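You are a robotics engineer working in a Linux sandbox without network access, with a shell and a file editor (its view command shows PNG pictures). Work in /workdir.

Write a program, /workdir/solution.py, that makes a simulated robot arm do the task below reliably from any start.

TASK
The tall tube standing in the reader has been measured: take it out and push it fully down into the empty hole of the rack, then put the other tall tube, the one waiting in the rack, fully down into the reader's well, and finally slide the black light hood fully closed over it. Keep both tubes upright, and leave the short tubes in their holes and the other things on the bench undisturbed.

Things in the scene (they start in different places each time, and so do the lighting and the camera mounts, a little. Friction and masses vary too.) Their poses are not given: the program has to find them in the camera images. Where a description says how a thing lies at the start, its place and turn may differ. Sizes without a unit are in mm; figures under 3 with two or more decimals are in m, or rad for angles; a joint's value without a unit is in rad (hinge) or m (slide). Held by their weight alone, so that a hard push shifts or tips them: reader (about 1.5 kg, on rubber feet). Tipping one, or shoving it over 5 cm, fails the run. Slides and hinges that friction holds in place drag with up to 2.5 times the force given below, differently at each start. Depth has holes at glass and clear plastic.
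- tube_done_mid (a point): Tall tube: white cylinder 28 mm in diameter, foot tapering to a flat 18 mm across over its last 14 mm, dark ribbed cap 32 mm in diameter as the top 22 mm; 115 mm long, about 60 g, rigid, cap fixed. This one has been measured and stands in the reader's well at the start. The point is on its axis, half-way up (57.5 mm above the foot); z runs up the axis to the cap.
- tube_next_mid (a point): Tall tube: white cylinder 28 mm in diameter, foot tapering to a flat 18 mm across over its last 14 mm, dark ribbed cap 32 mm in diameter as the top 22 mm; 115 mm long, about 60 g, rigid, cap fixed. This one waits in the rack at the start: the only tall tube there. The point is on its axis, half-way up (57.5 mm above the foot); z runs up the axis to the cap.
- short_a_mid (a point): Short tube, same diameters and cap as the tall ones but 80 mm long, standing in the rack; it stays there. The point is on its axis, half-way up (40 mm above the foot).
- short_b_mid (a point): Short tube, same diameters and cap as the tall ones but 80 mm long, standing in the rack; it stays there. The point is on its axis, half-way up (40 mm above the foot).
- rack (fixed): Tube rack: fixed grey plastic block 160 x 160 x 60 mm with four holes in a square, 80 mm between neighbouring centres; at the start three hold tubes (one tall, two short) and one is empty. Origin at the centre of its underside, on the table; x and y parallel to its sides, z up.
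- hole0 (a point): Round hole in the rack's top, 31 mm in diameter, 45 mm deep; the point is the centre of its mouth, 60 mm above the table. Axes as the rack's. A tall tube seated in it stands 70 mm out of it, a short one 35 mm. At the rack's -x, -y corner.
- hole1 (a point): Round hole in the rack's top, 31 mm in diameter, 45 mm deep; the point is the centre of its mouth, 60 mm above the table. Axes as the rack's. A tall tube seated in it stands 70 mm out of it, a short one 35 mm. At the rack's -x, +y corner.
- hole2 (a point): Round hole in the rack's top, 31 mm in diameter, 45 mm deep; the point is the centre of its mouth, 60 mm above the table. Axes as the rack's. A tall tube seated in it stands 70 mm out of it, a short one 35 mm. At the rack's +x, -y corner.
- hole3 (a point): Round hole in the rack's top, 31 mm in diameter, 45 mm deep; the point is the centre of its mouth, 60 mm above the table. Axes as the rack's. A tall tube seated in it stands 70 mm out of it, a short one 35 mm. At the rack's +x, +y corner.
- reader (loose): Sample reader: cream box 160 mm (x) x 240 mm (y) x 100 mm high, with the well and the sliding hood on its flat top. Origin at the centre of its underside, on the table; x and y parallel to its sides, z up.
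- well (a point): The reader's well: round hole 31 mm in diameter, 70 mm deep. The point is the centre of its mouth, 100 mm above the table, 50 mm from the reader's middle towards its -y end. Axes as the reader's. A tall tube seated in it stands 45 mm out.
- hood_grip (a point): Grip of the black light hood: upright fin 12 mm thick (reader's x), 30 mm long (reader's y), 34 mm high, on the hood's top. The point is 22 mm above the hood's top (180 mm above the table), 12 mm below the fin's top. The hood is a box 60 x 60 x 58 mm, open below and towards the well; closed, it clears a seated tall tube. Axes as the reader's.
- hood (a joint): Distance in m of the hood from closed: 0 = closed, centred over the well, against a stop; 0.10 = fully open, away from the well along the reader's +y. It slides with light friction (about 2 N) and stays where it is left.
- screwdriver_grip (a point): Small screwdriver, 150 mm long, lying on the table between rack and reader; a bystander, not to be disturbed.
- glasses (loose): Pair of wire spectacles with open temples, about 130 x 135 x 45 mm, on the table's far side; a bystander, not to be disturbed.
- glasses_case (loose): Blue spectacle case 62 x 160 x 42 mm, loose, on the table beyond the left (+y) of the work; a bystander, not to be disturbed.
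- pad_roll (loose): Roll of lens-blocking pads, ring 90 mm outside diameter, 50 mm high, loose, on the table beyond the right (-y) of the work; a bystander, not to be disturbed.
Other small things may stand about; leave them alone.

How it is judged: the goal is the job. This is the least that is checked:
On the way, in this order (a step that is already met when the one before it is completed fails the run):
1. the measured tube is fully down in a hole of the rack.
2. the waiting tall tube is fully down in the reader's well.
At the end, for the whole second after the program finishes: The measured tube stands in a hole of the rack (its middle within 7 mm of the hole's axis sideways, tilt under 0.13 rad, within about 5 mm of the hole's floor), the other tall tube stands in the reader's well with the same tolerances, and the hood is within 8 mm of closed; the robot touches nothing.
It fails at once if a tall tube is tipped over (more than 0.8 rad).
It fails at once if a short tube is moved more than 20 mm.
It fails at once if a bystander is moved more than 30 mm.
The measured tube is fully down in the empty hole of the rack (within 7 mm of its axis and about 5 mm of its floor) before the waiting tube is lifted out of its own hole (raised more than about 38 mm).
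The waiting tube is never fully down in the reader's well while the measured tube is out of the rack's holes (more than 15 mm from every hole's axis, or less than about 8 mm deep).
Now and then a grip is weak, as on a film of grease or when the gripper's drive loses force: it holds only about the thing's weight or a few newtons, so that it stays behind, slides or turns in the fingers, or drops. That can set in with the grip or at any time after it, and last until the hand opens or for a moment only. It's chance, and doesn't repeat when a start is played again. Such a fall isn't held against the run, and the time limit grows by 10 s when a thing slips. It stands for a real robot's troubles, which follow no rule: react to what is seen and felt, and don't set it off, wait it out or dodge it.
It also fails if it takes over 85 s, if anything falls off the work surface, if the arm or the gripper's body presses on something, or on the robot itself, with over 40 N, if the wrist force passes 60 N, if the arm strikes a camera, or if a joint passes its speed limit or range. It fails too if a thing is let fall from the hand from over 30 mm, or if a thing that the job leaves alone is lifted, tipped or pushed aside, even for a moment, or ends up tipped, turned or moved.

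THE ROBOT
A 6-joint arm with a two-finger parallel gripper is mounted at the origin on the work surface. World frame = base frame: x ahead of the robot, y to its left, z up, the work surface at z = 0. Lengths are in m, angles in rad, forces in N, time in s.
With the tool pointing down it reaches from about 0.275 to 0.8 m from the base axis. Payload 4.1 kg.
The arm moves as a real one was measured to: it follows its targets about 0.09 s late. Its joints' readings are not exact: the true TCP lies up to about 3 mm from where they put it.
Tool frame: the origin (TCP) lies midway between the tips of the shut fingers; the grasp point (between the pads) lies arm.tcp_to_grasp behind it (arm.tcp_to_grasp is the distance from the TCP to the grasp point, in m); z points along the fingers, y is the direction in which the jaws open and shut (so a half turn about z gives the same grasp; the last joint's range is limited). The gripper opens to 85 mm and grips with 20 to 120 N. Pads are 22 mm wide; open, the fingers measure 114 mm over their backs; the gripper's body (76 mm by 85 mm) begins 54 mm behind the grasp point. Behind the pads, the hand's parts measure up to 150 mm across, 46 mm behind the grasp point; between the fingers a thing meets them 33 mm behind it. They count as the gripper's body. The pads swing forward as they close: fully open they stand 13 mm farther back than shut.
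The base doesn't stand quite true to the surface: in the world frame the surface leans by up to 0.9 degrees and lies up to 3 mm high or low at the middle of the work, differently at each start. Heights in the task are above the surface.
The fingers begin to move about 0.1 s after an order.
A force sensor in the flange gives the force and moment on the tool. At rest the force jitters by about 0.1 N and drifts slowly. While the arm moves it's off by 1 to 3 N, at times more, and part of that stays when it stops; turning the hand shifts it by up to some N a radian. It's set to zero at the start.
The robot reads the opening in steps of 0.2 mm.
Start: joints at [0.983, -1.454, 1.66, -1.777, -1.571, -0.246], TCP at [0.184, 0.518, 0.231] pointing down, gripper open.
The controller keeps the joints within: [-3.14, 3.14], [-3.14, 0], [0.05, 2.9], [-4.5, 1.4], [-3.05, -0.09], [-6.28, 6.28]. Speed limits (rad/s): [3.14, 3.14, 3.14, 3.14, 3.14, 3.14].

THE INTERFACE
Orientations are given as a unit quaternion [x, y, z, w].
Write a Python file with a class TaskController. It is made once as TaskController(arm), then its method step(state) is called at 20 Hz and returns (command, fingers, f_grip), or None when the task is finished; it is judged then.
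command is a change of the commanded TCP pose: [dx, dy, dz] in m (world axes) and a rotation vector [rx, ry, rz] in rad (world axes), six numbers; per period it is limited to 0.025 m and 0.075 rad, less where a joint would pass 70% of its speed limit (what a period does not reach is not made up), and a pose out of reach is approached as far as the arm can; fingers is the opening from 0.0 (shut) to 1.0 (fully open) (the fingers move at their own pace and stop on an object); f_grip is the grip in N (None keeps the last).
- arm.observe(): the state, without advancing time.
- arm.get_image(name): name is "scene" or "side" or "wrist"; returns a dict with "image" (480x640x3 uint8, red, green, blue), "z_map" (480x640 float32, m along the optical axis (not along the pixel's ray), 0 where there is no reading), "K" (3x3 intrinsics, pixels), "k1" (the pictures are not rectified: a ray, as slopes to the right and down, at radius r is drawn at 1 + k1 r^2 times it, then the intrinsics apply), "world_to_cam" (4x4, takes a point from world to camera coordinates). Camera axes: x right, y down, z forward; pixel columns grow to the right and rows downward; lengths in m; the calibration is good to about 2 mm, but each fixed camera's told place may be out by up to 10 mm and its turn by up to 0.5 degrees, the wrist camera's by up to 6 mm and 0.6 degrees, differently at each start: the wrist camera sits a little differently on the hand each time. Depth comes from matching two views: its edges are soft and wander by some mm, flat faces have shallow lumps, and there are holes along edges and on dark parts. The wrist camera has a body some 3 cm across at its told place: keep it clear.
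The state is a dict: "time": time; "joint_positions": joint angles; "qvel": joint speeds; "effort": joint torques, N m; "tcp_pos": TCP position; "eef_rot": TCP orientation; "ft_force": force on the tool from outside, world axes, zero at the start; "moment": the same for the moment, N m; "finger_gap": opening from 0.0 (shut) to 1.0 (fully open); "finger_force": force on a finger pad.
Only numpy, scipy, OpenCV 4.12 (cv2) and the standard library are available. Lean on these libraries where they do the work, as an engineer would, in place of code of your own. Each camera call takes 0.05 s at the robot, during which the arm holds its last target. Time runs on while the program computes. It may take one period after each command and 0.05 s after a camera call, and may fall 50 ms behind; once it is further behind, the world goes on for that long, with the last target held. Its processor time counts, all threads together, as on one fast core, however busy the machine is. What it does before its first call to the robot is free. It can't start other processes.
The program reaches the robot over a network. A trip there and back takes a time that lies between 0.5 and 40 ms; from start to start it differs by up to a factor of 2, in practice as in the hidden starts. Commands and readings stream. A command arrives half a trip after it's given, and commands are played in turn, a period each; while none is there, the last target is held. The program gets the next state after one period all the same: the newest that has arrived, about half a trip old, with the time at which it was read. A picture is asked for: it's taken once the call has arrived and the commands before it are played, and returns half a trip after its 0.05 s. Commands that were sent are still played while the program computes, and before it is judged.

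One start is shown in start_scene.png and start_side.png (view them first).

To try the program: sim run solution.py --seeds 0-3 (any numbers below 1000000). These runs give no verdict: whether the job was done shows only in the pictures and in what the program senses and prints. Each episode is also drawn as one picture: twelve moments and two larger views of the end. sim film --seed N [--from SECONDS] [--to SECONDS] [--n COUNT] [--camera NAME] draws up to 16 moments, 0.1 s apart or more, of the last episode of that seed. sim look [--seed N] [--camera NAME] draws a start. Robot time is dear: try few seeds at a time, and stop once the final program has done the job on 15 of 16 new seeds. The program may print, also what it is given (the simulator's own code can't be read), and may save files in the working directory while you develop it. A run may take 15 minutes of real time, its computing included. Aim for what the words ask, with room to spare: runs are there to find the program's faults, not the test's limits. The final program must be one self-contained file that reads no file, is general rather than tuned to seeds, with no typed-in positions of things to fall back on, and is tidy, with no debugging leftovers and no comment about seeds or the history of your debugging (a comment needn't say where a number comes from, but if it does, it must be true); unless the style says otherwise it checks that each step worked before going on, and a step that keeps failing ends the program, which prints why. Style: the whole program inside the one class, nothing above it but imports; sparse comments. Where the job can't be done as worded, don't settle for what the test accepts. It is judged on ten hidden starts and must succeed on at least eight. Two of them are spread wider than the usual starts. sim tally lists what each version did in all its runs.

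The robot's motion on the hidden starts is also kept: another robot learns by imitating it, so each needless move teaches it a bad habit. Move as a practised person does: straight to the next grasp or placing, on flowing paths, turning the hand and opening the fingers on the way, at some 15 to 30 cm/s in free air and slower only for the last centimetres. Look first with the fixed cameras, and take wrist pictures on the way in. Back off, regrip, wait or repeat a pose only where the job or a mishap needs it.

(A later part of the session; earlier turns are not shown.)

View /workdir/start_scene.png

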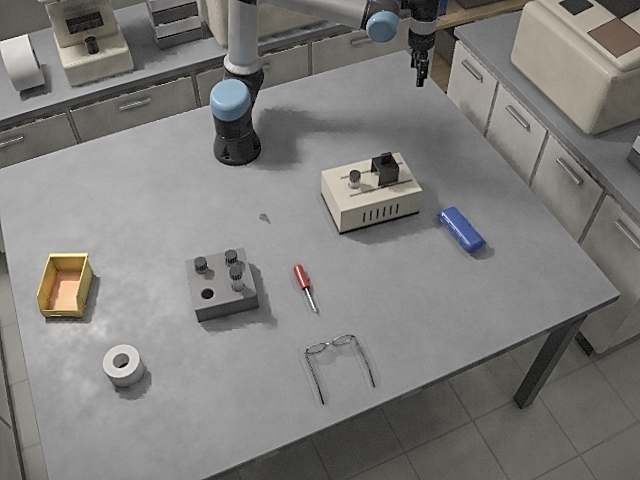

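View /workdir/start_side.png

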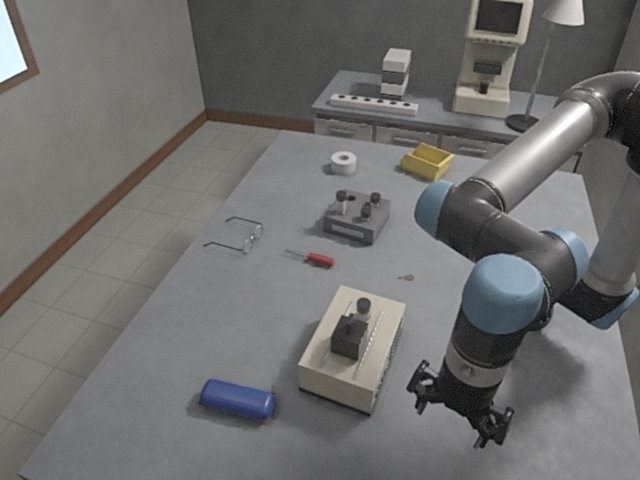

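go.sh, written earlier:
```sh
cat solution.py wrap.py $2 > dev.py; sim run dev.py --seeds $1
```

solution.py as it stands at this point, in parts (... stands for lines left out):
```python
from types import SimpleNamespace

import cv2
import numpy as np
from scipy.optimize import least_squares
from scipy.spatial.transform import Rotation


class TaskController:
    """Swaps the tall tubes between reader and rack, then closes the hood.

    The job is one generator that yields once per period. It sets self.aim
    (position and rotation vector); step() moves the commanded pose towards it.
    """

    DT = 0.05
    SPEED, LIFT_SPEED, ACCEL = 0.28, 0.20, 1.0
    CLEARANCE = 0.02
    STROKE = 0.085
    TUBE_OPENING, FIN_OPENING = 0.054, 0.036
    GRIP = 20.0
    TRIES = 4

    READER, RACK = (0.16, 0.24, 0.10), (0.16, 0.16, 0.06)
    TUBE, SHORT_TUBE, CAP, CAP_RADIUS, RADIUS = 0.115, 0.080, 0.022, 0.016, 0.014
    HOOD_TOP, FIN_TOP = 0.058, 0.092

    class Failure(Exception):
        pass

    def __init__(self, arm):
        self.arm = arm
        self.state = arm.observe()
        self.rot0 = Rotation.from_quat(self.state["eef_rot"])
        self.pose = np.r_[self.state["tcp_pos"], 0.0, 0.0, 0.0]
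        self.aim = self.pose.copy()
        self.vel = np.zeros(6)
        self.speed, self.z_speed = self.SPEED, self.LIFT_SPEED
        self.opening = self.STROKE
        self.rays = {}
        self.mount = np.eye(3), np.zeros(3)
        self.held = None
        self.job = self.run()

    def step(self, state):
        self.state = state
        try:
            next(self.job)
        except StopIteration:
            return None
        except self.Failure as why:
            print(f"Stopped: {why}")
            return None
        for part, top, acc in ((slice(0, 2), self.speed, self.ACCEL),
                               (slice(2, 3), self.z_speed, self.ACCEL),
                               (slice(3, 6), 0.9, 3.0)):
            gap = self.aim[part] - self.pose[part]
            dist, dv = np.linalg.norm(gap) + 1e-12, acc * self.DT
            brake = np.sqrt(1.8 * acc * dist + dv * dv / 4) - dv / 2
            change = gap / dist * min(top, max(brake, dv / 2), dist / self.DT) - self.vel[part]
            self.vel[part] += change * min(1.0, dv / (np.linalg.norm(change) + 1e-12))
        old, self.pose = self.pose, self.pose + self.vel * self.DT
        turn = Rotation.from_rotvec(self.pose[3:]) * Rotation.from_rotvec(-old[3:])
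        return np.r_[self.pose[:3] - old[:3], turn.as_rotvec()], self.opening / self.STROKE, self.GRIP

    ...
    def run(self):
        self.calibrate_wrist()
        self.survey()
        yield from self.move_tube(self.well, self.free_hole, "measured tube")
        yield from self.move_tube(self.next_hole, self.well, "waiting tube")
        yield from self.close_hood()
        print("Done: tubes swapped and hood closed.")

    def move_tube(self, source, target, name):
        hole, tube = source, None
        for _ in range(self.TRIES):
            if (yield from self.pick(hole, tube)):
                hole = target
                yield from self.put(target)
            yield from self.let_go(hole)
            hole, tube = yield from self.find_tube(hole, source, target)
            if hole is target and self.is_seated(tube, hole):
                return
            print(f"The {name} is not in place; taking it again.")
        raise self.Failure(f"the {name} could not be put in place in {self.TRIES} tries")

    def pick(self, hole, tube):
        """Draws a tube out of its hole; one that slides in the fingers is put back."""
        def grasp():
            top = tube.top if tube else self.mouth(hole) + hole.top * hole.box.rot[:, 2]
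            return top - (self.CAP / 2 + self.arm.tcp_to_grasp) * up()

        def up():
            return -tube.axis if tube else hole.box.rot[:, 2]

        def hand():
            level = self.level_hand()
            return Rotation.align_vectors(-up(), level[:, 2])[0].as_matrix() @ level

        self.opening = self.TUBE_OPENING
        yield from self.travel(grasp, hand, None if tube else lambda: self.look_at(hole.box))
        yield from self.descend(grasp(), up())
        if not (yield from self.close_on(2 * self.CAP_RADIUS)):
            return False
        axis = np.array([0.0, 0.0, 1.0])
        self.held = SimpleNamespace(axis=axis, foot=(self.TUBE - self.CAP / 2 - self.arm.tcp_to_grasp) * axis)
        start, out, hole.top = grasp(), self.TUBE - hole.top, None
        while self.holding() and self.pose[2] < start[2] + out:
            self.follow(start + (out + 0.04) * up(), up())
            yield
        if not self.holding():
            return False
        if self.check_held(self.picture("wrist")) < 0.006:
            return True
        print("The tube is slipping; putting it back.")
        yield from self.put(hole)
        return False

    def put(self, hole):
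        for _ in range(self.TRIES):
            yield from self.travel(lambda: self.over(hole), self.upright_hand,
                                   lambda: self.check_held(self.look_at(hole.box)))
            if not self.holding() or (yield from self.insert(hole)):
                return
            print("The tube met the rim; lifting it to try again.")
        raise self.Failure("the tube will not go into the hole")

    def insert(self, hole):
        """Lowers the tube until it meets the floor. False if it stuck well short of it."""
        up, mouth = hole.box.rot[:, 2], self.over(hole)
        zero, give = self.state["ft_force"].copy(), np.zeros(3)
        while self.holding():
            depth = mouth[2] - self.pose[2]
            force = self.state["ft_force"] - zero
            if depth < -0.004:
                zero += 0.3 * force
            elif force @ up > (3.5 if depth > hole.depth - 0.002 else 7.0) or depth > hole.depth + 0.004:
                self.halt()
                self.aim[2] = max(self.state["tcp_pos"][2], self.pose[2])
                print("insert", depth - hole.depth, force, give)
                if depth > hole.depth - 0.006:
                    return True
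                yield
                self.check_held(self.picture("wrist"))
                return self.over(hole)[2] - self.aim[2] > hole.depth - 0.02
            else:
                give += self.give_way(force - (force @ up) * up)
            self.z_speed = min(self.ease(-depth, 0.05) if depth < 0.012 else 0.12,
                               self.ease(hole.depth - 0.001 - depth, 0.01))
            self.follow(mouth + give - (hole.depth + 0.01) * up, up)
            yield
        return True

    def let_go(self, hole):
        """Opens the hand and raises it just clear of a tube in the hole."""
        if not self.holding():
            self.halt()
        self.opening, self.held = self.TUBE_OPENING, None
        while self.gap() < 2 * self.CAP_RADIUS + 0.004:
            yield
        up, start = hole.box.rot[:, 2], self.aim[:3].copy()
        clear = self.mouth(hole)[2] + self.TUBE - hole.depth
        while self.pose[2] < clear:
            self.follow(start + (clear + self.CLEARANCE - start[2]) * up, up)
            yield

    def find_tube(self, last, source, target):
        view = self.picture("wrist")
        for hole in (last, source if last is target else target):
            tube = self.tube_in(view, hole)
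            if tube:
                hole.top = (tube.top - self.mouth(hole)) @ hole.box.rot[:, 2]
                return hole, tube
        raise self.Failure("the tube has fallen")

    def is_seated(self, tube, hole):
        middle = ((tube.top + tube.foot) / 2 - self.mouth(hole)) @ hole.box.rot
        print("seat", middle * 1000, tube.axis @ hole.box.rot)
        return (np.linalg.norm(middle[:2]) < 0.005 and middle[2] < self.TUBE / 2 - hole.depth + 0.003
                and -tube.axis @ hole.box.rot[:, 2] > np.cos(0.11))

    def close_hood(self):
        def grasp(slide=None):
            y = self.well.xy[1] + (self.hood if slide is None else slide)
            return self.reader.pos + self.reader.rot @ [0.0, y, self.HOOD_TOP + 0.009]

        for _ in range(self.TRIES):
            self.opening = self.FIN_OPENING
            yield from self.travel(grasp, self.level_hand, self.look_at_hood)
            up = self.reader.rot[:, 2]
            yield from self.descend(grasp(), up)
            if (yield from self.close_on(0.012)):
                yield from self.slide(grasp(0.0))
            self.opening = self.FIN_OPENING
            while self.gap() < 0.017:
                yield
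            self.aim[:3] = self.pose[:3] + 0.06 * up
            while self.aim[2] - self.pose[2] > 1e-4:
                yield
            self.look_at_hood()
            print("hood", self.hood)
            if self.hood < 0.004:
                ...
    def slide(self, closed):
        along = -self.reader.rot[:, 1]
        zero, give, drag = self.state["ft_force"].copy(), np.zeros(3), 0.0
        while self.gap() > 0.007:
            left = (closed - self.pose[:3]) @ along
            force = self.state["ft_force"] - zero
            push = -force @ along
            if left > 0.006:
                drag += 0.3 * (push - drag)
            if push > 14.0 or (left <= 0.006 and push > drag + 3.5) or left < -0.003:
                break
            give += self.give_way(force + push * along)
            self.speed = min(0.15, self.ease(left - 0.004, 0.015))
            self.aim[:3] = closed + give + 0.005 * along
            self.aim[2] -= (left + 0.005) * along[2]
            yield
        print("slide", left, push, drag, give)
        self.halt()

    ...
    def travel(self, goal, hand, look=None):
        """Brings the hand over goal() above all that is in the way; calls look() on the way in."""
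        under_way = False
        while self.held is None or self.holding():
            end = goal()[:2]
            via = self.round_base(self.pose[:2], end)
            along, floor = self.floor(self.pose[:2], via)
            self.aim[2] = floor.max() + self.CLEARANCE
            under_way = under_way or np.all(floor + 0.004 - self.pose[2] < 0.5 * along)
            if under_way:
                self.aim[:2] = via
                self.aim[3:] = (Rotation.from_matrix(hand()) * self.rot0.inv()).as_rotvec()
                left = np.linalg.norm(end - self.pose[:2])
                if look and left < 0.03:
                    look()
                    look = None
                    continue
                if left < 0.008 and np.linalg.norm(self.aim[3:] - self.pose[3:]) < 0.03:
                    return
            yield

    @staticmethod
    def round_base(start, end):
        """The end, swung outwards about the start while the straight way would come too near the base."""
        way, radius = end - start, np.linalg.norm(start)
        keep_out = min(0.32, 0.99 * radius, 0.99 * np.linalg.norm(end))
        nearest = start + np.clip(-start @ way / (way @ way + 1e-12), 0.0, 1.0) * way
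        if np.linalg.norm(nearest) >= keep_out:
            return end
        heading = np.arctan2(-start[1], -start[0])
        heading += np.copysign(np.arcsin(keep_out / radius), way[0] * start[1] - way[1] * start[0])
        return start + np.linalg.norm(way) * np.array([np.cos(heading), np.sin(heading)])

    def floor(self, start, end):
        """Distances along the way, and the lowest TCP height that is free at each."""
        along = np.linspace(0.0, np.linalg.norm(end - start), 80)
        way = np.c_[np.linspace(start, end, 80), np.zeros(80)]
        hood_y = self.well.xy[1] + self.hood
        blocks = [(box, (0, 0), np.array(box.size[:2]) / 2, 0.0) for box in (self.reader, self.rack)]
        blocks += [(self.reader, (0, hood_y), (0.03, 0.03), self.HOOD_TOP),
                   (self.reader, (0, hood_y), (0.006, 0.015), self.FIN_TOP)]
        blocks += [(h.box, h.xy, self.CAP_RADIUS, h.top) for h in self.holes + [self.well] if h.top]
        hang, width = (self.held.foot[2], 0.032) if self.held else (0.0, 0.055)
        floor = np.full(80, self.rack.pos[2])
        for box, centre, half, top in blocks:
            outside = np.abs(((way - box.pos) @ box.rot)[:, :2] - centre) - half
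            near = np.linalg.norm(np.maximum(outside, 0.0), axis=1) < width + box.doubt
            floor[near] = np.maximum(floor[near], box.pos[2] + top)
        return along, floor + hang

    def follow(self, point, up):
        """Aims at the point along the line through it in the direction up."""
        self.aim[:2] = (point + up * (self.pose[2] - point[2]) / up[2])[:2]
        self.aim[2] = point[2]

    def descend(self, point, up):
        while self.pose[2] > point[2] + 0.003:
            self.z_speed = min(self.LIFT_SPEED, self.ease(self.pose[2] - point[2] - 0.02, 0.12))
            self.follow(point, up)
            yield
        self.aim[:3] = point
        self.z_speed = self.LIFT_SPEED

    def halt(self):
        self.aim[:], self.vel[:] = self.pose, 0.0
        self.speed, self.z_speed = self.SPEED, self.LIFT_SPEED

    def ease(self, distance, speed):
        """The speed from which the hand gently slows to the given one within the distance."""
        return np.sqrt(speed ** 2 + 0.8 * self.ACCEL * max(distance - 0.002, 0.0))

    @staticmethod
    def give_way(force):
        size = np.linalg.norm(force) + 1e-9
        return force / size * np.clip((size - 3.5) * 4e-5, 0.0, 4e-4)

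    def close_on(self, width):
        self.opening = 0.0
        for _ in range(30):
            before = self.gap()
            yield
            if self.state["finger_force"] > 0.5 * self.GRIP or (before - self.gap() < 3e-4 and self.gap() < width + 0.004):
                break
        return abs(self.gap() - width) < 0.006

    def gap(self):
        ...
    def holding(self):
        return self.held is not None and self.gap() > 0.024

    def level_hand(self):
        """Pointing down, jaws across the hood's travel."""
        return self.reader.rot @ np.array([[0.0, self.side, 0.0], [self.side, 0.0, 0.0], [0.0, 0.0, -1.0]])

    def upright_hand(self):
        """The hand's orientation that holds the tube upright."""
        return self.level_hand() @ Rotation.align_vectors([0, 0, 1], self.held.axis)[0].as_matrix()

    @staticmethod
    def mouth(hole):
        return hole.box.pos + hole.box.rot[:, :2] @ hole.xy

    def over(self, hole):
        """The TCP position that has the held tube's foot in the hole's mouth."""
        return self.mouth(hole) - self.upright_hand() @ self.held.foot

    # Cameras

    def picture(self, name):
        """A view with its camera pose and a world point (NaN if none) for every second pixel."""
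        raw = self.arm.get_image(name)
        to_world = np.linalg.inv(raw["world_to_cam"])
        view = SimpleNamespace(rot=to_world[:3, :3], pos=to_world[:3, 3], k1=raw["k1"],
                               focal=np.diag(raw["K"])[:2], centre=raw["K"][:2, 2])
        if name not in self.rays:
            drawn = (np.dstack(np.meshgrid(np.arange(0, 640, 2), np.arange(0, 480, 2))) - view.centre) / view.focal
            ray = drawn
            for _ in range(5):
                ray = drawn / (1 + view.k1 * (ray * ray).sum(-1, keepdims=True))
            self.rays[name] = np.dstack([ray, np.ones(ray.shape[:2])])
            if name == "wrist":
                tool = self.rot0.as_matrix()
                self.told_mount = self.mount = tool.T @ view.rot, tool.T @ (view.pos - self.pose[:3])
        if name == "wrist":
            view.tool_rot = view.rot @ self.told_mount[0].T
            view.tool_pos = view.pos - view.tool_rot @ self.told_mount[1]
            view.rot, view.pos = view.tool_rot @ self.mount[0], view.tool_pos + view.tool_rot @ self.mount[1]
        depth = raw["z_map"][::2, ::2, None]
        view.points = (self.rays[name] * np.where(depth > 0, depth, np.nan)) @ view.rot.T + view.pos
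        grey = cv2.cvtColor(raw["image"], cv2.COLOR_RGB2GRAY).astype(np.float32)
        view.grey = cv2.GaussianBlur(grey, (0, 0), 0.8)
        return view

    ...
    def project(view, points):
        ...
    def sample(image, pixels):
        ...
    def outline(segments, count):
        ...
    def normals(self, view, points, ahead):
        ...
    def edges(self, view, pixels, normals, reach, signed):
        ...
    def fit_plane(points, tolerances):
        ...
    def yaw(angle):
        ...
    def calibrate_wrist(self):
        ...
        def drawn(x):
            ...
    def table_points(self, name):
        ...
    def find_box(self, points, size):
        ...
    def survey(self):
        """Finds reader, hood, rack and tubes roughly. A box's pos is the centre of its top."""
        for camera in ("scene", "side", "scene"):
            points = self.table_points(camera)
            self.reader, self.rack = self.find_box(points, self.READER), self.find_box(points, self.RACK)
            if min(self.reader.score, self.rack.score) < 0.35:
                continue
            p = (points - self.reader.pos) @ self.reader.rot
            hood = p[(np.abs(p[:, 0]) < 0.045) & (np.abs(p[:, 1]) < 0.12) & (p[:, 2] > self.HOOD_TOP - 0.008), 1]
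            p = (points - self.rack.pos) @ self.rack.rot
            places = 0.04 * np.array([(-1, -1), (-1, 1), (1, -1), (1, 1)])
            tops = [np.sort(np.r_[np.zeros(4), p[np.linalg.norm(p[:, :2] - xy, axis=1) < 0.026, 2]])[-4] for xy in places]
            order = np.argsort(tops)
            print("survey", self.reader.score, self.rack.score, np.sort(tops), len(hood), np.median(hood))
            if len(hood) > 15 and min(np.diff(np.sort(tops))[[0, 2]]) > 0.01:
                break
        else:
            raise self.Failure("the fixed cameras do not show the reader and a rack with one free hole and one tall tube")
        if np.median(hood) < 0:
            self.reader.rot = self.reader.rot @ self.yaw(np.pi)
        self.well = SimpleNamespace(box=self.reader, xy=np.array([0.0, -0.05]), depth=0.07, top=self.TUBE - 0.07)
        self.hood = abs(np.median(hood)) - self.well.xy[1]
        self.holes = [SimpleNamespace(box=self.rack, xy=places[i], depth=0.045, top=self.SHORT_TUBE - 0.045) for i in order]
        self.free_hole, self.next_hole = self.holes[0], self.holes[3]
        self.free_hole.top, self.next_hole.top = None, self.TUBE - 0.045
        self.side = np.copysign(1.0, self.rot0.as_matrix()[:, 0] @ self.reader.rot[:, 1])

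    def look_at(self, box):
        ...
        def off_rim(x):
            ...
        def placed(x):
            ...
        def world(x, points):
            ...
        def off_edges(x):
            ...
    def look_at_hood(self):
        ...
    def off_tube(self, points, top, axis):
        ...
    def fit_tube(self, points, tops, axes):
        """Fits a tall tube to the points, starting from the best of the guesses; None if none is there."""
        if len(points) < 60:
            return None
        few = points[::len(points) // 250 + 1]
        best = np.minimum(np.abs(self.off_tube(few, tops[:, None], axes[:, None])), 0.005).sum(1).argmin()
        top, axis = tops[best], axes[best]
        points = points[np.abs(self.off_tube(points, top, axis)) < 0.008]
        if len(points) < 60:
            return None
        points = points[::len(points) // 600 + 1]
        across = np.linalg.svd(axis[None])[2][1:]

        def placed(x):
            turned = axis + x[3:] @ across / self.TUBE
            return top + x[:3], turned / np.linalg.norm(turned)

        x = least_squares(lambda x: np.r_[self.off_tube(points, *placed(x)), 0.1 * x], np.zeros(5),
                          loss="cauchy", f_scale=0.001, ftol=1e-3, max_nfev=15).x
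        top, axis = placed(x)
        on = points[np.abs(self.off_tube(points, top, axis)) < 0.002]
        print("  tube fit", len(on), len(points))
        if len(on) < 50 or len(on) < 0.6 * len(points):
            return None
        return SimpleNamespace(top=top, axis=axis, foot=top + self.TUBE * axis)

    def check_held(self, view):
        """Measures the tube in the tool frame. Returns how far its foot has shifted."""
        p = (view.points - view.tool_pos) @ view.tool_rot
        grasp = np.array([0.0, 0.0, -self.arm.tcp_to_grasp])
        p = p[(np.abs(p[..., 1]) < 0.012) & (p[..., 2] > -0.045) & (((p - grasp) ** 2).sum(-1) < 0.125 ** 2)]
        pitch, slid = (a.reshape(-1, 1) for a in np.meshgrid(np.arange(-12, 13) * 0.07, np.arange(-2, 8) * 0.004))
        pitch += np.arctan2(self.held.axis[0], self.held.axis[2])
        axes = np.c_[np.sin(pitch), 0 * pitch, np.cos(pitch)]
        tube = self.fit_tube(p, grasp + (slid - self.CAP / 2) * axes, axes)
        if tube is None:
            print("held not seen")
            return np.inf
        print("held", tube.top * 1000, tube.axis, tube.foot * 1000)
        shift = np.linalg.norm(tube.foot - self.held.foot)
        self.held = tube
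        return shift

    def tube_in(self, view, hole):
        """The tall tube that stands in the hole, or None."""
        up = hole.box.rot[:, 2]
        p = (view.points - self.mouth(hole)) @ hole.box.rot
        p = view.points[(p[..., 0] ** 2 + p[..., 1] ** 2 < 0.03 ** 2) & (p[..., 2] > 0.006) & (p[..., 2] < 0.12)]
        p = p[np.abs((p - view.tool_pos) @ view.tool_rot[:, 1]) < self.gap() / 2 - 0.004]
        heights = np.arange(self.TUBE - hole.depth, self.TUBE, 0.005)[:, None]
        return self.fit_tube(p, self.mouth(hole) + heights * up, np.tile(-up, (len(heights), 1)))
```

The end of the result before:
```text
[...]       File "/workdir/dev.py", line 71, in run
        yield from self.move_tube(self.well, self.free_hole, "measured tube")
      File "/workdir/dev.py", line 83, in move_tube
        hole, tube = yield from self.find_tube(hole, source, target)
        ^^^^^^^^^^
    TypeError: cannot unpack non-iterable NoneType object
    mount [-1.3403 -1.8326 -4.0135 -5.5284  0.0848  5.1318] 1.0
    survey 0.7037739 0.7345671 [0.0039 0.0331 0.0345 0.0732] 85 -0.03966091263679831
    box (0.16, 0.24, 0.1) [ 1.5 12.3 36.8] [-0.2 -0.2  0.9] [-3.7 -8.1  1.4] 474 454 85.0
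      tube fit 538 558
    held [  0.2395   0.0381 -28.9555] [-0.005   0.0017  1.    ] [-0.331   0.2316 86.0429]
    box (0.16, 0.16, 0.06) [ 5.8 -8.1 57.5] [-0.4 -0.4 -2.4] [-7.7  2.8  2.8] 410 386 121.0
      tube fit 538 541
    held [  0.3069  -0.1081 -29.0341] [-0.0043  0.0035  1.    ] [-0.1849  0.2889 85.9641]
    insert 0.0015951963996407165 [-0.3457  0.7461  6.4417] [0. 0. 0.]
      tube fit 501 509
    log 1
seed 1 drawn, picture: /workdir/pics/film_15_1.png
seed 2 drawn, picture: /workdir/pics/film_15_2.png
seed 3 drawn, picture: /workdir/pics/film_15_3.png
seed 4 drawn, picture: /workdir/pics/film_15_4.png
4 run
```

```bash
cd /workdir; sed -i 's/hole, tube = yield from self.find_tube/hole, tube = self.find_tube/; /print("  tube fit"/d' solution.py; bash go.sh 1 | cut -c1-170 > o.txt; cat o.txt; grep -q Done o.txt && bash go.sh 2-7 | grep -v -E "mount|box|drawn|fin" | cut -c1-150
```

```text
seed 1: ran (20.05 s)
  peaks (forces smoothed over 0.04 s; joint_speed as a share of its limit): {'wrist_N': 14.14, 'joint_speed': 0.47}
  printed:
    mount [ 1.6505  2.4029  1.7006 -3.4934  1.6641  3.4407] 1.0
    survey 0.6820168 0.7355778 [0.0039 0.0311 0.0312 0.0572] 139 0.047425397808031164
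    box (0.16, 0.24, 0.1) [-3.1  5.8 70. ] [ 0.2 -1.2  1.7] [-11.7  -0.3  -1.9] 482 456 91.0
    held [  0.8734  -0.0435 -29.7895] [ 0.0047 -0.0063  1.    ] [ 1.412  -0.7674 85.207 ]
    box (0.16, 0.16, 0.06) [  4.1  11.4 -12.9] [ 0.1  0.  -0.1] [-2.1 10.7 -1.5] 345 337 63.0
    held [  1.0611  -0.3655 -29.8524] [0.0018 0.0005 1.    ] [ 1.2721 -0.3057 85.1473]
    insert 0.0009990978161799058 [-1.9248 -0.3086 11.1197] [0. 0. 0.]
    seat [-0.416  -0.3843 12.8683] [ 0.0056 -0.0057 -1.    ]
    box (0.16, 0.16, 0.06) [ 2.  -0.6  1.1] [ 0.3 -0.1 -0.8] [-1.2 -0.8  0.3] 491 457 74.0
    held [ -1.2001  -0.1074 -29.9768] [ 0.0005 -0.0025  1.    ] [-1.1417 -0.3896 85.0229]
    box (0.16, 0.24, 0.1) [ 0.  -0.3 -0.9] [-0.  -1.6  1.6] [-1.2  0.2 -0.1] 368 344 82.0
    held [ -1.2151  -0.3744 -29.8005] [-0.0002 -0.0022  1.    ] [-1.2393 -0.6245 85.1992]
    insert 0.0009825700093724493 [-0.0286 -0.0561  6.1394] [0. 0. 0.]
    seat [  0.3632   0.2187 -12.4691] [ 0.007   0.0024 -1.    ]
    box (0.16, 0.24, 0.1) [0.1 1.4 0.4] [0.  0.1 0.5] [ 1.7 -0.3  0.2] 605 589 96.0
    fin [0.0316 0.0586]
    slide -0.0017422305833199147 10.144421981914945 2.425051541536726 [-0.0007 -0.0002 -0.0002]
    box (0.16, 0.24, 0.1) [-0.4 -2.2 -0. ] [ 0.  -0.6 -0.6] [-0.9  0.6 -0.1] 428 418 75.0
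    fin [-0.0625 -0.0341]
    hood 0.0016602595647090684
    Done: tubes swapped and hood closed.
    log 5
seed 1 drawn, picture: /workdir/pics/film_16_1.png
1 run
seed 2: ran (16.92 s)
  peaks (forces smoothed over 0.04 s; joint_speed as a share of its limit): {'wrist_N': 13.5, 'joint_speed': 0.21}
  printed:
    survey 0.64066076 0.7412387 [0.0033 0.0345 0.0395 0.0749] 58 -0.04644808895122024
    held [  1.4431   0.0332 -29.5238] [-0.0025 -0.0083  1.    ] [ 1.1516 -0.9256 85.4719]
    held [  1.3866  -0.0011 -29.4117] [-0.0019 -0.0085  1.    ] [ 1.1633 -0.9741 85.584 ]
    insert 0.0011221099922973238 [-1.2366  0.9758  8.0532] [0. 0. 0.]
    seat [-0.1762 -0.2497 12.6385] [-0.0001 -0.0104 -0.9999]
    held [ -0.2679  -0.3791 -29.7005] [-0.0029  0.005   1.    ] [-0.5979  0.1932 85.2977]
    held [ -0.2865  -0.3057 -29.7943] [-0.0042  0.006   1.    ] [-0.7687  0.3862 85.2026]
    insert 0.0013286419763759716 [-1.4417  0.1662  9.3726] [0. 0. 0.]
    seat [  0.2841   0.8637 -12.6193] [ 0.0019  0.0078 -1.    ]
    slide -0.0030222447657133047 8.785233043294031 3.670323324491908 [-0.0002  0.     -0.0001]
    hood 0.0018942142562782538
    Done: tubes swapped and hood closed.
    log 8
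seed 3: ran (19.62 s)
  peaks (forces smoothed over 0.04 s; joint_speed as a share of its limit): {'wrist_N': 10.25, 'joint_speed': 0.43}
  printed:
    survey 0.7046534 0.7570005 [0.0018 0.0319 0.033  0.0666] 87 0.038642707273245536
    held [  0.7522  -0.2788 -29.4006] [-0.0032  0.0042  1.    ] [ 0.3828  0.2017 85.5978]
    held [  0.7529  -0.3415 -29.4283] [-0.0027  0.0007  1.    ] [ 0.4374 -0.2555 85.5712]
    insert 0.001119123191328314 [-2.4004  0.025   8.0382] [0. 0. 0.]
    seat [ 0.2928 -0.0653 12.5506] [ 0.0049 -0.0045 -1.    ]
    held [ -0.6829  -0.1811 -29.3516] [-0.0017 -0.0007  1.    ] [-0.8786 -0.2609 85.6482]
    held [ -0.8167  -0.0268 -29.3369] [-0.0013 -0.0056  1.    ] [-0.9634 -0.6745 85.6612]
    insert 0.0014815772086742007 [-0.9222  0.0863  5.8929] [0. 0. 0.]
    seat [ -0.2056  -0.3868 -12.881 ] [-0.0036 -0.0057 -1.    ]
    slide -0.0015119214200722561 8.827242299099682 2.94351282835442 [-0.0003 -0.     -0.0001]
    hood 0.0020586457069678155
    Done: tubes swapped and hood closed.
    log 6
seed 4: ran (17.75 s)
  peaks (forces smoothed over 0.04 s; joint_speed as a share of its limit): {'wrist_N': 7.12, 'joint_speed': 0.2}
  printed:
    survey 0.7037739 0.7345671 [0.0039 0.0331 0.0345 0.0732] 85 -0.03966091263679831
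    held [  0.2395   0.0381 -28.9555] [-0.005   0.0017  1.    ] [-0.331   0.2316 86.0429]
    held [  0.3069  -0.1081 -29.0341] [-0.0043  0.0035  1.    ] [-0.1849  0.2889 85.9641]
    insert 0.0015951963996407165 [-0.3457  0.7461  6.4417] [0. 0. 0.]
    seat [-0.0179  0.249  11.9764] [-0.0137  0.0052 -0.9999]
    held [  0.0548  -0.1698 -29.4501] [-0.0068  0.0042  1.    ] [-0.7232  0.3138 85.5463]
    held [ -0.0688  -0.2338 -29.3994] [-0.0013  0.0047  1.    ] [-0.2205  0.3018 85.5992]
    insert 0.0013930263258113557 [-0.8174  0.0214  4.2255] [0. 0. 0.]
    seat [ -0.0813   0.1992 -12.7661] [-0.0078 -0.0045 -1.    ]
    slide -0.0030118197065079413 4.05686351053766 2.4321808559034683 [-0.0001  0.     -0.    ]
    hood 0.0012341519686709518
    Done: tubes swapped and hood closed.
    log 7
seed 5: ran (21.3 s)
  peaks (forces smoothed over 0.04 s; joint_speed as a share of its limit): {'wrist_N': 10.69, 'joint_speed': 0.34}
  printed:
    survey 0.68251306 0.651741 [0.0045 0.0322 0.0355 0.0665] 121 -0.045803850137304127
    held [  0.3437   0.0026 -28.8674] [-0.0002 -0.0063  1.    ] [ 0.3262 -0.7261 86.1302]
    held [  0.61    -0.0465 -28.7513] [-0.0051 -0.0016  1.    ] [ 0.0251 -0.2305 86.2471]
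    insert 0.001588571517843626 [-1.7229 -0.938   4.7064] [0. 0. 0.]
    seat [ 0.266   0.0435 11.8925] [-0.0031  0.0048 -1.    ]
    held [ -1.1452  -0.165  -28.5893] [ 0.0026 -0.003   1.    ] [-0.8477 -0.514  86.4098]
    held [ -0.928   -0.2968 -28.5796] [-0.0039 -0.0023  1.    ] [-1.38   -0.5606 86.4192]
    insert 0.002923748875011553 [-2.6726  1.0527  8.4302] [0. 0. 0.]
    seat [  0.4195   0.5744 -13.8964] [ 0.0088 -0.0077 -0.9999]
    slide -0.0015025599540007513 7.583216379517835 3.239707138604334 [-0.0008  0.0001 -0.0001]
    hood 0.001281421926950771
    Done: tubes swapped and hood closed.
    log 9
seed 6: ran (16.72 s)
  peaks (forces smoothed over 0.04 s; joint_speed as a share of its limit): {'wrist_N': 9.36, 'joint_speed': 0.36}
  printed:
    survey 0.65282124 0.76208705 [0.006  0.0326 0.0392 0.0692] 103 -0.04761487545689985
    held [  1.0166  -0.2293 -29.7715] [-0.0009 -0.0013  1.    ] [ 0.9147 -0.3796 85.2284]
    held [  1.0863  -0.2275 -29.8166] [-0.0041 -0.0016  1.    ] [ 0.6153 -0.4134 85.1823]
    insert 0.001084261555344218 [-1.5853  0.5884  8.1881] [0. 0. 0.]
    seat [ 0.4219 -0.0291 12.7292] [ 0.0076  0.0063 -1.    ]
    held [  1.1151  -0.3613 -29.8931] [-0.0003  0.0003  1.    ] [ 1.0847 -0.3248 85.1069]
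    held [  1.0961  -0.0355 -29.8269] [-0.0006 -0.0051  1.    ] [ 1.0291 -0.6208 85.1716]
    insert 0.0008710948960120035 [ 0.0224 -0.122   5.7654] [0. 0. 0.]
    seat [  0.5723   0.3449 -12.2987] [ 0.0027  0.0047 -1.    ]
    slide -0.0036274642756569573 5.295006999451909 3.250415065574293 [-0.0008  0.0001  0.0001]
    hood 0.0021986034294394774
    Done: tubes swapped and hood closed.
    log 10
seed 7: ran (19.82 s)
  peaks (forces smoothed over 0.04 s; joint_speed as a share of its limit): {'wrist_N': 10.67, 'joint_speed': 0.28}
  printed:
    survey 0.6848322 0.73595965 [0.0049 0.0287 0.0303 0.0594] 89 -0.03582917343105148
    held [  1.3577   0.0907 -29.589 ] [ 0.0019 -0.0041  1.    ] [ 1.5776 -0.3772 85.4098]
    held [  1.5826   0.0313 -29.4883] [-0.0006 -0.0033  1.    ] [ 1.5176 -0.3472 85.5111]
    insert 0.004088616386241875 [-0.2386  0.1056  2.2401] [0. 0. 0.]
    seat [ 0.4598  1.2386 13.2191] [ 0.0008  0.0098 -1.    ]
    held [ -0.0995  -0.2528 -29.6517] [0.0018 0.0004 1.    ] [ 0.1111 -0.2088 85.3481]
    held [ -0.0626  -0.0909 -29.6163] [ 0.0007 -0.0006  1.    ] [ 0.0212 -0.1564 85.3837]
    insert 0.0009703481147816106 [-1.7805  1.4474  7.5063] [0. 0. 0.]
    seat [  0.5174   0.1911 -12.5078] [ 0.0171  0.0009 -0.9999]
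    slide -0.003742470132332117 6.17681267813147 4.5396736456138465 [-0.      0.     -0.0001]
    hood 0.0020145591136004268
    Done: tubes swapped and hood closed.
    log 11
6 run
```

```bash
cd /workdir; cp solution.py v1.py; python3 - <<'E'
s=open('solution.py').read()
def rep(a,b,n=1):
    global s
    assert s.count(a)>=1,a
    s=s.replace(a,b)
def between(a,b,new):
    global s
    i=s.index(a);j=s.index(b);s=s[:i]+new+s[j:]

rep("from scipy.spatial.transform","from scipy.spatial import cKDTree\nfrom scipy.spatial.transform")
rep("(position and rotation vector)","(position, lean about x and y, yaw)")
rep("    CLEARANCE = 0.02\n","    CLEARANCE, SWING_HEIGHT = 0.025, 0.33\n")
rep("    TRIES = 4\n","    TRIES, TIME_LIMIT = 4, 95.0\n")
rep('''    class Failure''','''    # The hand as balls in the tool frame (x, y, z, radius): fingers, knuckles, body, wrist, camera.
    HAND = np.array([(0, y, z, r) for w, z, r in ((0.033, -0.012, 0.009), (0.036, -0.035, 0.013), (0.052, -0.07, 0.023))
                     for y in (-w, w)]
                    + [(0, 0, -0.11, 0.048), (0, 0, -0.17, 0.048), (0, 0, -0.26, 0.07), (0.084, 0.017, -0.142, 0.028)])
    UP = np.array([0.0, 0.0, 1.0])

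    class Failure''')
rep('''        self.rot0 = Rotation.from_quat(self.state["eef_rot"])
''','''        self.rot0 = Rotation.from_quat(self.state["eef_rot"]).as_matrix()
''')
rep('''        try:
            next(self.job)
''','''        try:
            if state["time"] > self.TIME_LIMIT:
                raise self.Failure("out of time")
            next(self.job)
''')
rep("(slice(3, 6), 0.9, 3.0)","(slice(3, 6), 0.8, 3.0)")
rep("turn = Rotation.from_rotvec(self.pose[3:]) * Rotation.from_rotvec(-old[3:])","turn = Rotation.from_matrix(self.hand(self.pose) @ self.hand(old).T)")
rep('''                tool = self.rot0.as_matrix()
                self.told_mount = self.mount = tool.T @ view.rot, tool.T @ (view.pos - self.pose[:3])''','''                self.told_mount = self.mount = self.rot0.T @ view.rot, self.rot0.T @ (view.pos - self.pose[:3])''')
rep("        self.mount = np.eye(3), np.zeros(3)\n","")
rep("self.rot0.as_matrix()[:, 0]","self.rot0[:, 0]")
between("    def move_tube(","    def insert(",'''    def move_tube(self, source, target, name):
        hole, tube = source, None
        for _ in range(self.TRIES):
            if hole is None:
                hole, taken = target, (yield from self.pick_fallen(tube, target))
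            else:
                taken = yield from self.pick(hole, tube)
            if taken:
                hole = target
                yield from self.put(target)
            yield from self.let_go(hole)
            hole, tube = yield from self.find_tube(source, target)
            if hole is target and self.is_seated(tube, hole):
                return
            print(f"The {name} is not in place yet.")
        raise self.Failure(f"the {name} could not be put in place in {self.TRIES} tries")

    def pick(self, hole, tube):
        """Draws a tube out of its hole; one that slides in the fingers is put back."""
        def grasp():
            top = tube.top if tube else self.mouth(hole) + hole.top * up()
            return top - (self.CAP / 2 + self.arm.tcp_to_grasp) * up()

        def up():
            return -tube.axis if tube else hole.box.rot[:, 2]

        def hand():
            return self.turn_onto(self.reader.rot[:, 2], up()) @ self.level_hand()

        self.opening = self.TUBE_OPENING
        yield from self.travel(grasp, hand, None if tube else lambda: self.look_at(hole.box))
        if not (yield from self.take(grasp(), up(), 2 * self.CAP_RADIUS)):
            return False
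        self.held = self.tube(-(self.CAP / 2 + self.arm.tcp_to_grasp) * self.UP, self.UP)
        start, out, hole.top = grasp(), self.TUBE - hole.top, None
        while self.holding() and self.pose[2] < start[2] + out:
            self.follow(start + (out + self.CLEARANCE) * up(), up())
            yield
        if not self.holding():
            return False
        if self.check_held(self.picture("wrist")) < 0.006:
            return True
        print("The tube is slipping; putting it back.")
        self.halt()
        yield from self.insert(hole)
        return False

    def put(self, hole):
        def look():
            self.check_held(self.picture("wrist") if self.leaning() else self.look_at(hole.box))

        for _ in range(self.TRIES):
            yield from self.travel(lambda: self.over(hole), self.upright_hand, look)
            if (yield from self.insert(hole)) or not self.holding():
                return
            print("The tube stuck; lifting it to try again.")
        raise self.Failure("the tube will not go into the hole")

''')
rep('''            self.follow(mouth + give - (hole.depth + 0.01) * up, up)
            yield
        return True
''','''            self.follow(mouth + give - (hole.depth + 0.01) * up, up)
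            yield
        return False
''')
rep('''False if it stuck well short of it."""''','''False if it was lost or stuck well short of it."""''')
between("    def find_tube(","    def is_seated(",'''    def find_tube(self, source, target):
        """The hole that the tube stands in (None if it lies loose), and the tube."""
        stops = [(self.pose[:2].copy(), None), (self.mouth(target)[:2], target.box), (self.mouth(source)[:2], source.box)]
        if target.box.doubt:
            stops.insert(0, stops.pop(1))
        for stop in [None] + stops:
            if stop:
                yield from self.swing(stop[0], self.level_hand())
            view = self.look_at(stop[1]) if stop and stop[1] else self.picture("wrist")
            for hole in (target, source):
                hole.top = None
                tube = self.tube_in(view, hole)
                if tube:
                    hole.top = (tube.top - self.mouth(hole)) @ hole.box.rot[:, 2]
                    return hole, tube
            tube = stop and self.fallen_tube(view)
            while tube:
                for _ in range(5):
                    yield
                before, tube = tube, self.fallen_tube(self.picture("wrist"))
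                if tube and np.linalg.norm(tube.top - before.top) < 0.002:
                    return None, tube
        raise self.Failure("the tube was lost and cannot be found")

    def pick_fallen(self, tube, target):
        """Takes a fallen tube by its cap, the hand leaning one way, and rights it by leaning the other way."""
        up = self.reader.rot[:, 2]
        hinge = np.cross(-up, tube.axis) + 1e-4 * self.level_hand()[:, 1]
        hinge /= np.linalg.norm(hinge)
        fall = np.arccos(np.clip(-up @ tube.axis, -1.0, 1.0))
        clutter = cKDTree(self.clutter[self.off_tube(self.clutter, tube.top, tube.axis) > 0.008])
        plans = []
        for share in (0.5, 0.6, 0.4, 0.3):
            z = Rotation.from_rotvec(share * fall * hinge).apply(-up)
            for y in (hinge, -hinge):
                rot = np.c_[np.cross(y, z), y, z]
                pos = tube.top + self.CAP / 2 * tube.axis + 0.007 * z
                held = self.tube((tube.top - pos) @ rot, tube.axis @ rot)
                room = self.room(pos, rot, clutter)
                for spin in np.arange(-6, 6) * np.pi / 6 if room > 0 else ():
                    upright = Rotation.from_rotvec(spin * up).as_matrix() @ self.turn_onto(tube.axis, -up) @ rot
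                    seated = self.mouth(target) - target.depth * up - upright @ held.foot
                    margin = self.room(seated, upright, clutter)
                    turning = abs(self.angles(rot)[2]) + abs(self.angles(upright)[2] - self.angles(rot)[2])
                    if margin > 0:
                        merit = min(room, 0.006) + min(margin, 0.015) - 0.02 * abs(share - 0.5) - 0.001 * turning
                        plans.append((merit, pos, rot, held, upright))
        if not plans:
            raise self.Failure("the fallen tube lies where the hand has no room to take it")
        _, pos, rot, held, upright = max(plans, key=lambda plan: plan[0])
        print("plan", len(plans), _, pos, self.angles(rot), self.angles(upright))
        yield from self.swing(pos[:2], rot)
        if not (yield from self.take(pos, self.UP, 2 * self.CAP_RADIUS, 0.04)):
            return False
        self.held = held
        yield from self.swing((self.mouth(target) - upright @ held.foot)[:2], upright)
        return self.holding()

''')
rep('''            self.follow(start + (clear + self.CLEARANCE - start[2]) * up, up)
            yield
''','''            self.follow(start + (clear + self.CLEARANCE - start[2]) * up, up)
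            yield
        if self.leaning():
            yield from self.swing(self.pose[:2].copy(), self.level_hand())
''')
rep('''            up = self.reader.rot[:, 2]
            yield from self.descend(grasp(), up)
            if (yield from self.close_on(0.012)):''','''            up = self.reader.rot[:, 2]
            if (yield from self.take(grasp(), up, 0.012)):''')
rep("left < -0.003:","left < -0.005:")
rep("closed + give + 0.005 * along","closed + give + 0.007 * along");rep("(left + 0.005) * along[2]","(left + 0.007) * along[2]")
rep("if self.hood < 0.004:","if self.hood < 0.0045:")
rep("self.aim[3:] = (Rotation.from_matrix(hand()) * self.rot0.inv()).as_rotvec()","self.aim[3:] = self.angles(hand())")
rep('''            along, floor = self.floor(self.pose[:2], via)
''','''            hang, width = ((-self.hand(self.aim) @ self.held.foot)[2], 0.032) if self.held else (0.0, 0.055)
            way = np.linspace(self.pose[:2], via, 80)
            along = np.linalg.norm(way - way[0], axis=1)
            floor = np.maximum(self.highest(way, width), self.rack.pos[2]) + hang
''')
between("    def floor(","    def follow(",'''    def swing(self, xy, rot):
        """Rises above everything, moves and turns the hand there, and comes to rest."""
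        self.aim[2] = self.SWING_HEIGHT
        while self.pose[2] < self.SWING_HEIGHT - 0.05:
            yield
        self.aim[3:] = self.angles(rot)
        while self.held is None or self.holding():
            self.aim[:2] = self.round_base(self.pose[:2], xy)
            yield
            if np.abs(self.aim - self.pose).max() < 1e-4 and np.abs(self.state["qvel"]).max() < 0.02:
                return

    def highest(self, xy, width):
        """Height of the highest known thing within width of each place."""
        hood_y = self.well.xy[1] + self.hood
        blocks = [(box, (0, 0), np.array(box.size[:2]) / 2, 0.0) for box in (self.reader, self.rack)]
        blocks += [(self.reader, (0, hood_y), (0.03, 0.03), self.HOOD_TOP),
                   (self.reader, (0, hood_y), (0.006, 0.015), self.FIN_TOP)]
        blocks += [(h.box, h.xy, self.CAP_RADIUS, h.top) for h in self.holes + [self.well] if h.top]
        height = self.reader.pos[2] - self.READER[2] - (xy - self.reader.pos[:2]) @ self.reader.rot[:2, 2]
        for box, centre, half, top in blocks:
            outside = np.abs((xy - box.pos[:2]) @ box.rot[:2, :2] - centre) - half
            near = np.linalg.norm(np.maximum(outside, 0.0), axis=1) < width + box.doubt
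            height[near] = np.maximum(height[near], box.pos[2] + top)
        return height

    def room(self, pos, rot, clutter):
        """The hand's clearance at a pose; negative if it would hit something or be out of reach."""
        centres, radii = pos + self.HAND[:, :3] @ rot.T, self.HAND[:, 3]
        if not 0.3 < np.linalg.norm((pos - 0.26 * rot[:, 2])[:2]) < 0.76 or rot[2, 2] > -0.4:
            return -1.0
        over = centres[:, 2] - self.highest(centres[:, :2], radii + 0.003)
        return (np.minimum(over, clutter.query(centres)[0]) - radii).min()

''')
between("    def descend(","    def halt(",'''    def take(self, point, up, width, slow=0.02):
        """Comes down to the point and closes the fingers; True if they stop at about the given width."""
        zero = self.state["ft_force"].copy()
        while self.pose[2] > point[2] + 0.003:
            if (self.state["ft_force"] - zero) @ up > 12.0:
                self.halt()
                self.aim[2] = self.state["tcp_pos"][2] + 0.003
                return False
            self.z_speed = min(self.LIFT_SPEED, self.ease(self.pose[2] - point[2] - 0.02, 0.1))
            self.follow(point, up)
            yield
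        self.aim[:3], self.z_speed, self.opening = point, self.LIFT_SPEED, 0.0
        for _ in range(30):
            yield
            if self.state["finger_force"] > 0.5 * self.GRIP or self.gap() < width - 0.006:
                break
        return abs(self.gap() - width) < 0.006

''')
rep(", slow=0.02)",")");rep("2 * self.CAP_RADIUS, 0.04)","2 * self.CAP_RADIUS)")
between("    def close_on(","    def gap(","")
between("    def upright_hand(","    @staticmethod\n    def mouth",'''    def upright_hand(self):
        """The orientation nearest to the present aim that holds the tube upright."""
        hand = self.hand(self.aim)
        turn = self.turn_onto(hand @ self.held.axis, -self.reader.rot[:, 2])
        return turn @ hand if np.arccos(min(turn[2, 2], 1.0)) > 0.015 else hand

    def leaning(self):
        return np.linalg.norm(self.pose[3:5]) > 0.25

    def hand(self, pose):
        return Rotation.from_rotvec([pose[3], pose[4], 0.0]).as_matrix() @ self.yaw(pose[5]) @ self.rot0

    def angles(self, rot):
        lean = self.turn_onto(self.rot0[:, 2], rot[:, 2])
        twist = lean.T @ rot @ self.rot0.T
        return np.r_[Rotation.from_matrix(lean).as_rotvec()[:2], np.arctan2(twist[1, 0], twist[0, 0])]

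    @staticmethod
    def turn_onto(a, b):
        return Rotation.align_vectors(b, a)[0].as_matrix()

    def tube(self, top, axis):
        return SimpleNamespace(top=top, axis=axis, foot=top + self.TUBE * axis)

''')
rep("self.mouth(hole) - self.upright_hand() @ self.held.foot","self.mouth(hole) - self.hand(self.aim) @ self.held.foot")
rep("return SimpleNamespace(top=top, axis=axis, foot=top + self.TUBE * axis)\n\n    def check_held","return self.tube(top, axis)\n\n    def check_held")
rep('''        grasp = np.array([0.0, 0.0, -self.arm.tcp_to_grasp])
''','''        grasp = self.held.top + self.CAP / 2 * self.held.axis
''')
rep("np.arange(-2, 8) * 0.004","np.arange(-4, 8) * 0.004")
rep('''        return self.fit_tube(p, self.mouth(hole) + heights * up, np.tile(-up, (len(heights), 1)))
''','''        tube = self.fit_tube(p, self.mouth(hole) + heights * up, np.tile(-up, (len(heights), 1)))
        if tube is None:
            return None
        foot = (tube.foot - self.mouth(hole)) @ hole.box.rot
        return tube if np.linalg.norm(foot[:2]) < 0.015 and -hole.depth - 0.006 < foot[2] < 0.003 else None

    def fallen_tube(self, view):
        """A tall tube among the things in view that are not known, or None."""
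        p, grey = view.points, view.grey[::2, ::2]
        height = p[..., 2] - self.highest(p[..., :2].reshape(-1, 2), 0.005).reshape(grey.shape)
        loose = cv2.morphologyEx(np.uint8((height > 0.007) & (p[..., 2] < view.tool_pos[2] - 0.05)),
                                 cv2.MORPH_OPEN, np.ones((2, 2)))
        ridge = p[..., 2] > cv2.dilate(np.nan_to_num(p[..., 2], nan=-1.0), np.ones((5, 5))) - 0.002
        heading, dip = (a.ravel() for a in np.meshgrid(np.arange(30) * np.pi / 15, [-0.3, 0.0, 0.3, 0.6, 1.0, 1.5]))
        axes = np.c_[np.cos(dip) * np.cos(heading), np.cos(dip) * np.sin(heading), -np.sin(dip)]
        count, labels = cv2.connectedComponents(loose)
        for label in range(1, count):
            blob = (labels == label) & np.isfinite(height)
            if blob.sum() < 400:
                continue
            caps = p[blob & ridge & (grey < np.percentile(grey[blob], 40))]
            caps = caps[::len(caps) // 30 + 1] - self.CAP_RADIUS * self.UP
            tops = (caps[:, None] - self.CAP / 2 * axes).reshape(-1, 3)
            tube = self.fit_tube(p[blob], tops, np.tile(axes, (len(caps), 1))) if len(caps) else None
            tube = tube and self.fit_tube(p[blob], tube.top[None], tube.axis[None])
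            if tube is None:
                continue
            on = np.abs(self.off_tube(p[blob], tube.top, tube.axis)) < 0.002
            along, shade = (p[blob][on] - tube.top) @ tube.axis, grey[blob][on]
            cap, body = shade[along < self.CAP], shade[along > self.TUBE / 2]
            print("blob", blob.sum(), tube.top, tube.axis, len(cap), len(body))
            if min(len(cap), len(body)) > 40 and np.median(cap) < 0.75 * np.median(body):
                self.clutter = np.vstack([self.bystanders, p[(loose > 0) & np.isfinite(height)]])
                return tube
        return None
''')
rep('''        self.side = np.copysign''','''        self.bystanders = points[points[:, 2] > self.highest(points[:, :2], 0.0) + 0.035]
        self.side = np.copysign''')
open('solution.py','w').write(s)
E
cat > fault.py <<'E'

_B2=TaskController
class TaskController(_B2):
    """dev only: opens the fingers a little for some ticks at given points of the job"""
    def step(s,st):
        r=super().step(st)
        if r is None: return r
        name=s._log[-1][2]
        if not hasattr(s,'_n'): s._n={};s._left=0;s._prev=None;s._k=0
        if name!=s._prev: s._n[name]=s._n.get(name,0)+1;s._k=0;s._prev=name
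        s._k+=1
        for nm,occ,k,dur,gap in FAULTS:
            if nm==name and s._n[name]==occ and s._k==k: s._left=dur;s._gap=gap;print('FAULT',st['time'],nm)
        if s._left>0: s._left-=1;return r[0],s._gap/85,r[2]
        return r
E
(cat fault.py; echo "FAULTS=[('move_tube/pick',1,1,6,36),('move_tube/put/travel',1,14,4,40),('close_hood/slide',1,3,5,20)]") > f1.py; bash go.sh 2 f1.py | cut -c1-200
```

```text
seed 2: ran (34.88 s, 0.32 s of it while the program computed)
  peaks (forces smoothed over 0.04 s; joint_speed as a share of its limit): {'wrist_N': 11.92, 'joint_speed': 0.36}
  printed:
    mount [ 4.0037 -1.8612  0.0579  4.8412  0.259  -2.457 ] 1.0
    survey 0.6372709 0.7633799 [0.0022 0.0371 0.0385 0.0738] 62 -0.04684243033450737
    box (0.16, 0.24, 0.1) [ 1.8 -8.5 42.4] [ 0.8 -1.2 -2.1] [ 0.2 10.9  0.5] 507 462 104.0
    FAULT 2.675 move_tube/pick
    held not seen
    The tube is slipping; putting it back.
    The measured tube is not in place yet.
    held [  0.1347   0.1655 -29.7229] [-0.008  -0.0045  1.    ] [-0.786  -0.353  85.2722]
    FAULT 5.775 move_tube/put/travel
    box (0.16, 0.16, 0.06) [ -7.1  -5.5 -13.1] [-0.6  0.3  6.9] [10.9 -0.2 -3.4] 382 366 126.0
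    blob 797 [0.4803 0.0482 0.0077] [ 0.9989 -0.0439  0.0179] 130 111
    blob 1058 [ 0.3662 -0.0372  0.0129] [ 0.6111  0.7914 -0.0176] 188 489
    blob 814 [0.4718 0.0546 0.0079] [ 0.9855 -0.1697  0.0094] 79 171
    blob 1042 [ 0.3666 -0.0367  0.0126] [ 0.6083  0.7936 -0.0156] 185 477
    The measured tube is not in place yet.
    plan 24 0.020161753604074607 [ 0.3763 -0.024   0.0074] [ 0.623  -0.4738 -0.3138] [-0.7554  0.0977  0.2106]
    held [ -5.8985   0.0645 -14.9342] [ 0.6958 -0.014   0.7181] [74.1171 -1.5472 67.6485]
    insert 0.0010472085309294055 [-0.2476  0.6941  4.2287] [0. 0. 0.]
    seat [ 0.226  -0.415  12.3715] [ 0.0073  0.0121 -0.9999]
    box (0.16, 0.16, 0.06) [1.1 0.1 2. ] [0.3 0.6 6.4] [ 0.1  1.3 -0. ] 407 370 125.0
    held [ -0.258   -0.3163 -29.6121] [-0.0024  0.0082  1.    ] [-0.5303  0.6299 85.3836]
    box (0.16, 0.24, 0.1) [-2.   1.  -0.9] [-0.8 -0.1  1.7] [ 0.8  0.4 -0.1] 426 394 81.0
    held [ -0.1701  -0.5492 -29.6118] [-0.0049  0.015   0.9999] [-0.7388  1.1798 85.3738]
    insert 0.001410582166130353 [ 0.2454 -0.8088  8.2747] [0. 0. 0.]
    seat [ -0.2029   0.5977 -12.5953] [-0.0043 -0.0001 -1.    ]
    box (0.16, 0.24, 0.1) [1.3 1.9 0.2] [0.1 1.2 1.9] [-0.6 -1.1 -0. ] 597 560 121.0
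    fin [0.0342 0.0612]
    FAULT 29.025 close_hood/slide
    slide 0.02320185365909872 0.3245317538945283 0.25146412791974926 [ 0.     -0.     -0.0001]
    box (0.16, 0.24, 0.1) [-0.2 -2.4  0.5] [ 0.1 -0.1  1.3] [-0.2  0.4  0. ] 441 423 84.0
    fin [0.0238 0.0513]
    hood 0.08757184476757399
    box (0.16, 0.24, 0.1) [ 0.2  0.9 -0.1] [ 0.5 -1.6  2.6] [ 0.3 -0.2 -0. ] 455 422 83.0
    fin [0.0241 0.0508]
    slide -0.0025268078573884344 7.768149621419962 3.981803509578263 [-0.      0.     -0.0001]
    box (0.16, 0.24, 0.1) [-0.1 -3.2  0.1] [ 0.1 -0.4  1.6] [-0.5  0.4  0.1] 432 411 78.0
    fin [-0.0616 -0.0345]
    hood 0.0019129312534330728
    Done: tubes swapped and hood closed.
    log 12
seed 2 drawn, picture: /workdir/pics/film_23_2.png
1 run
```

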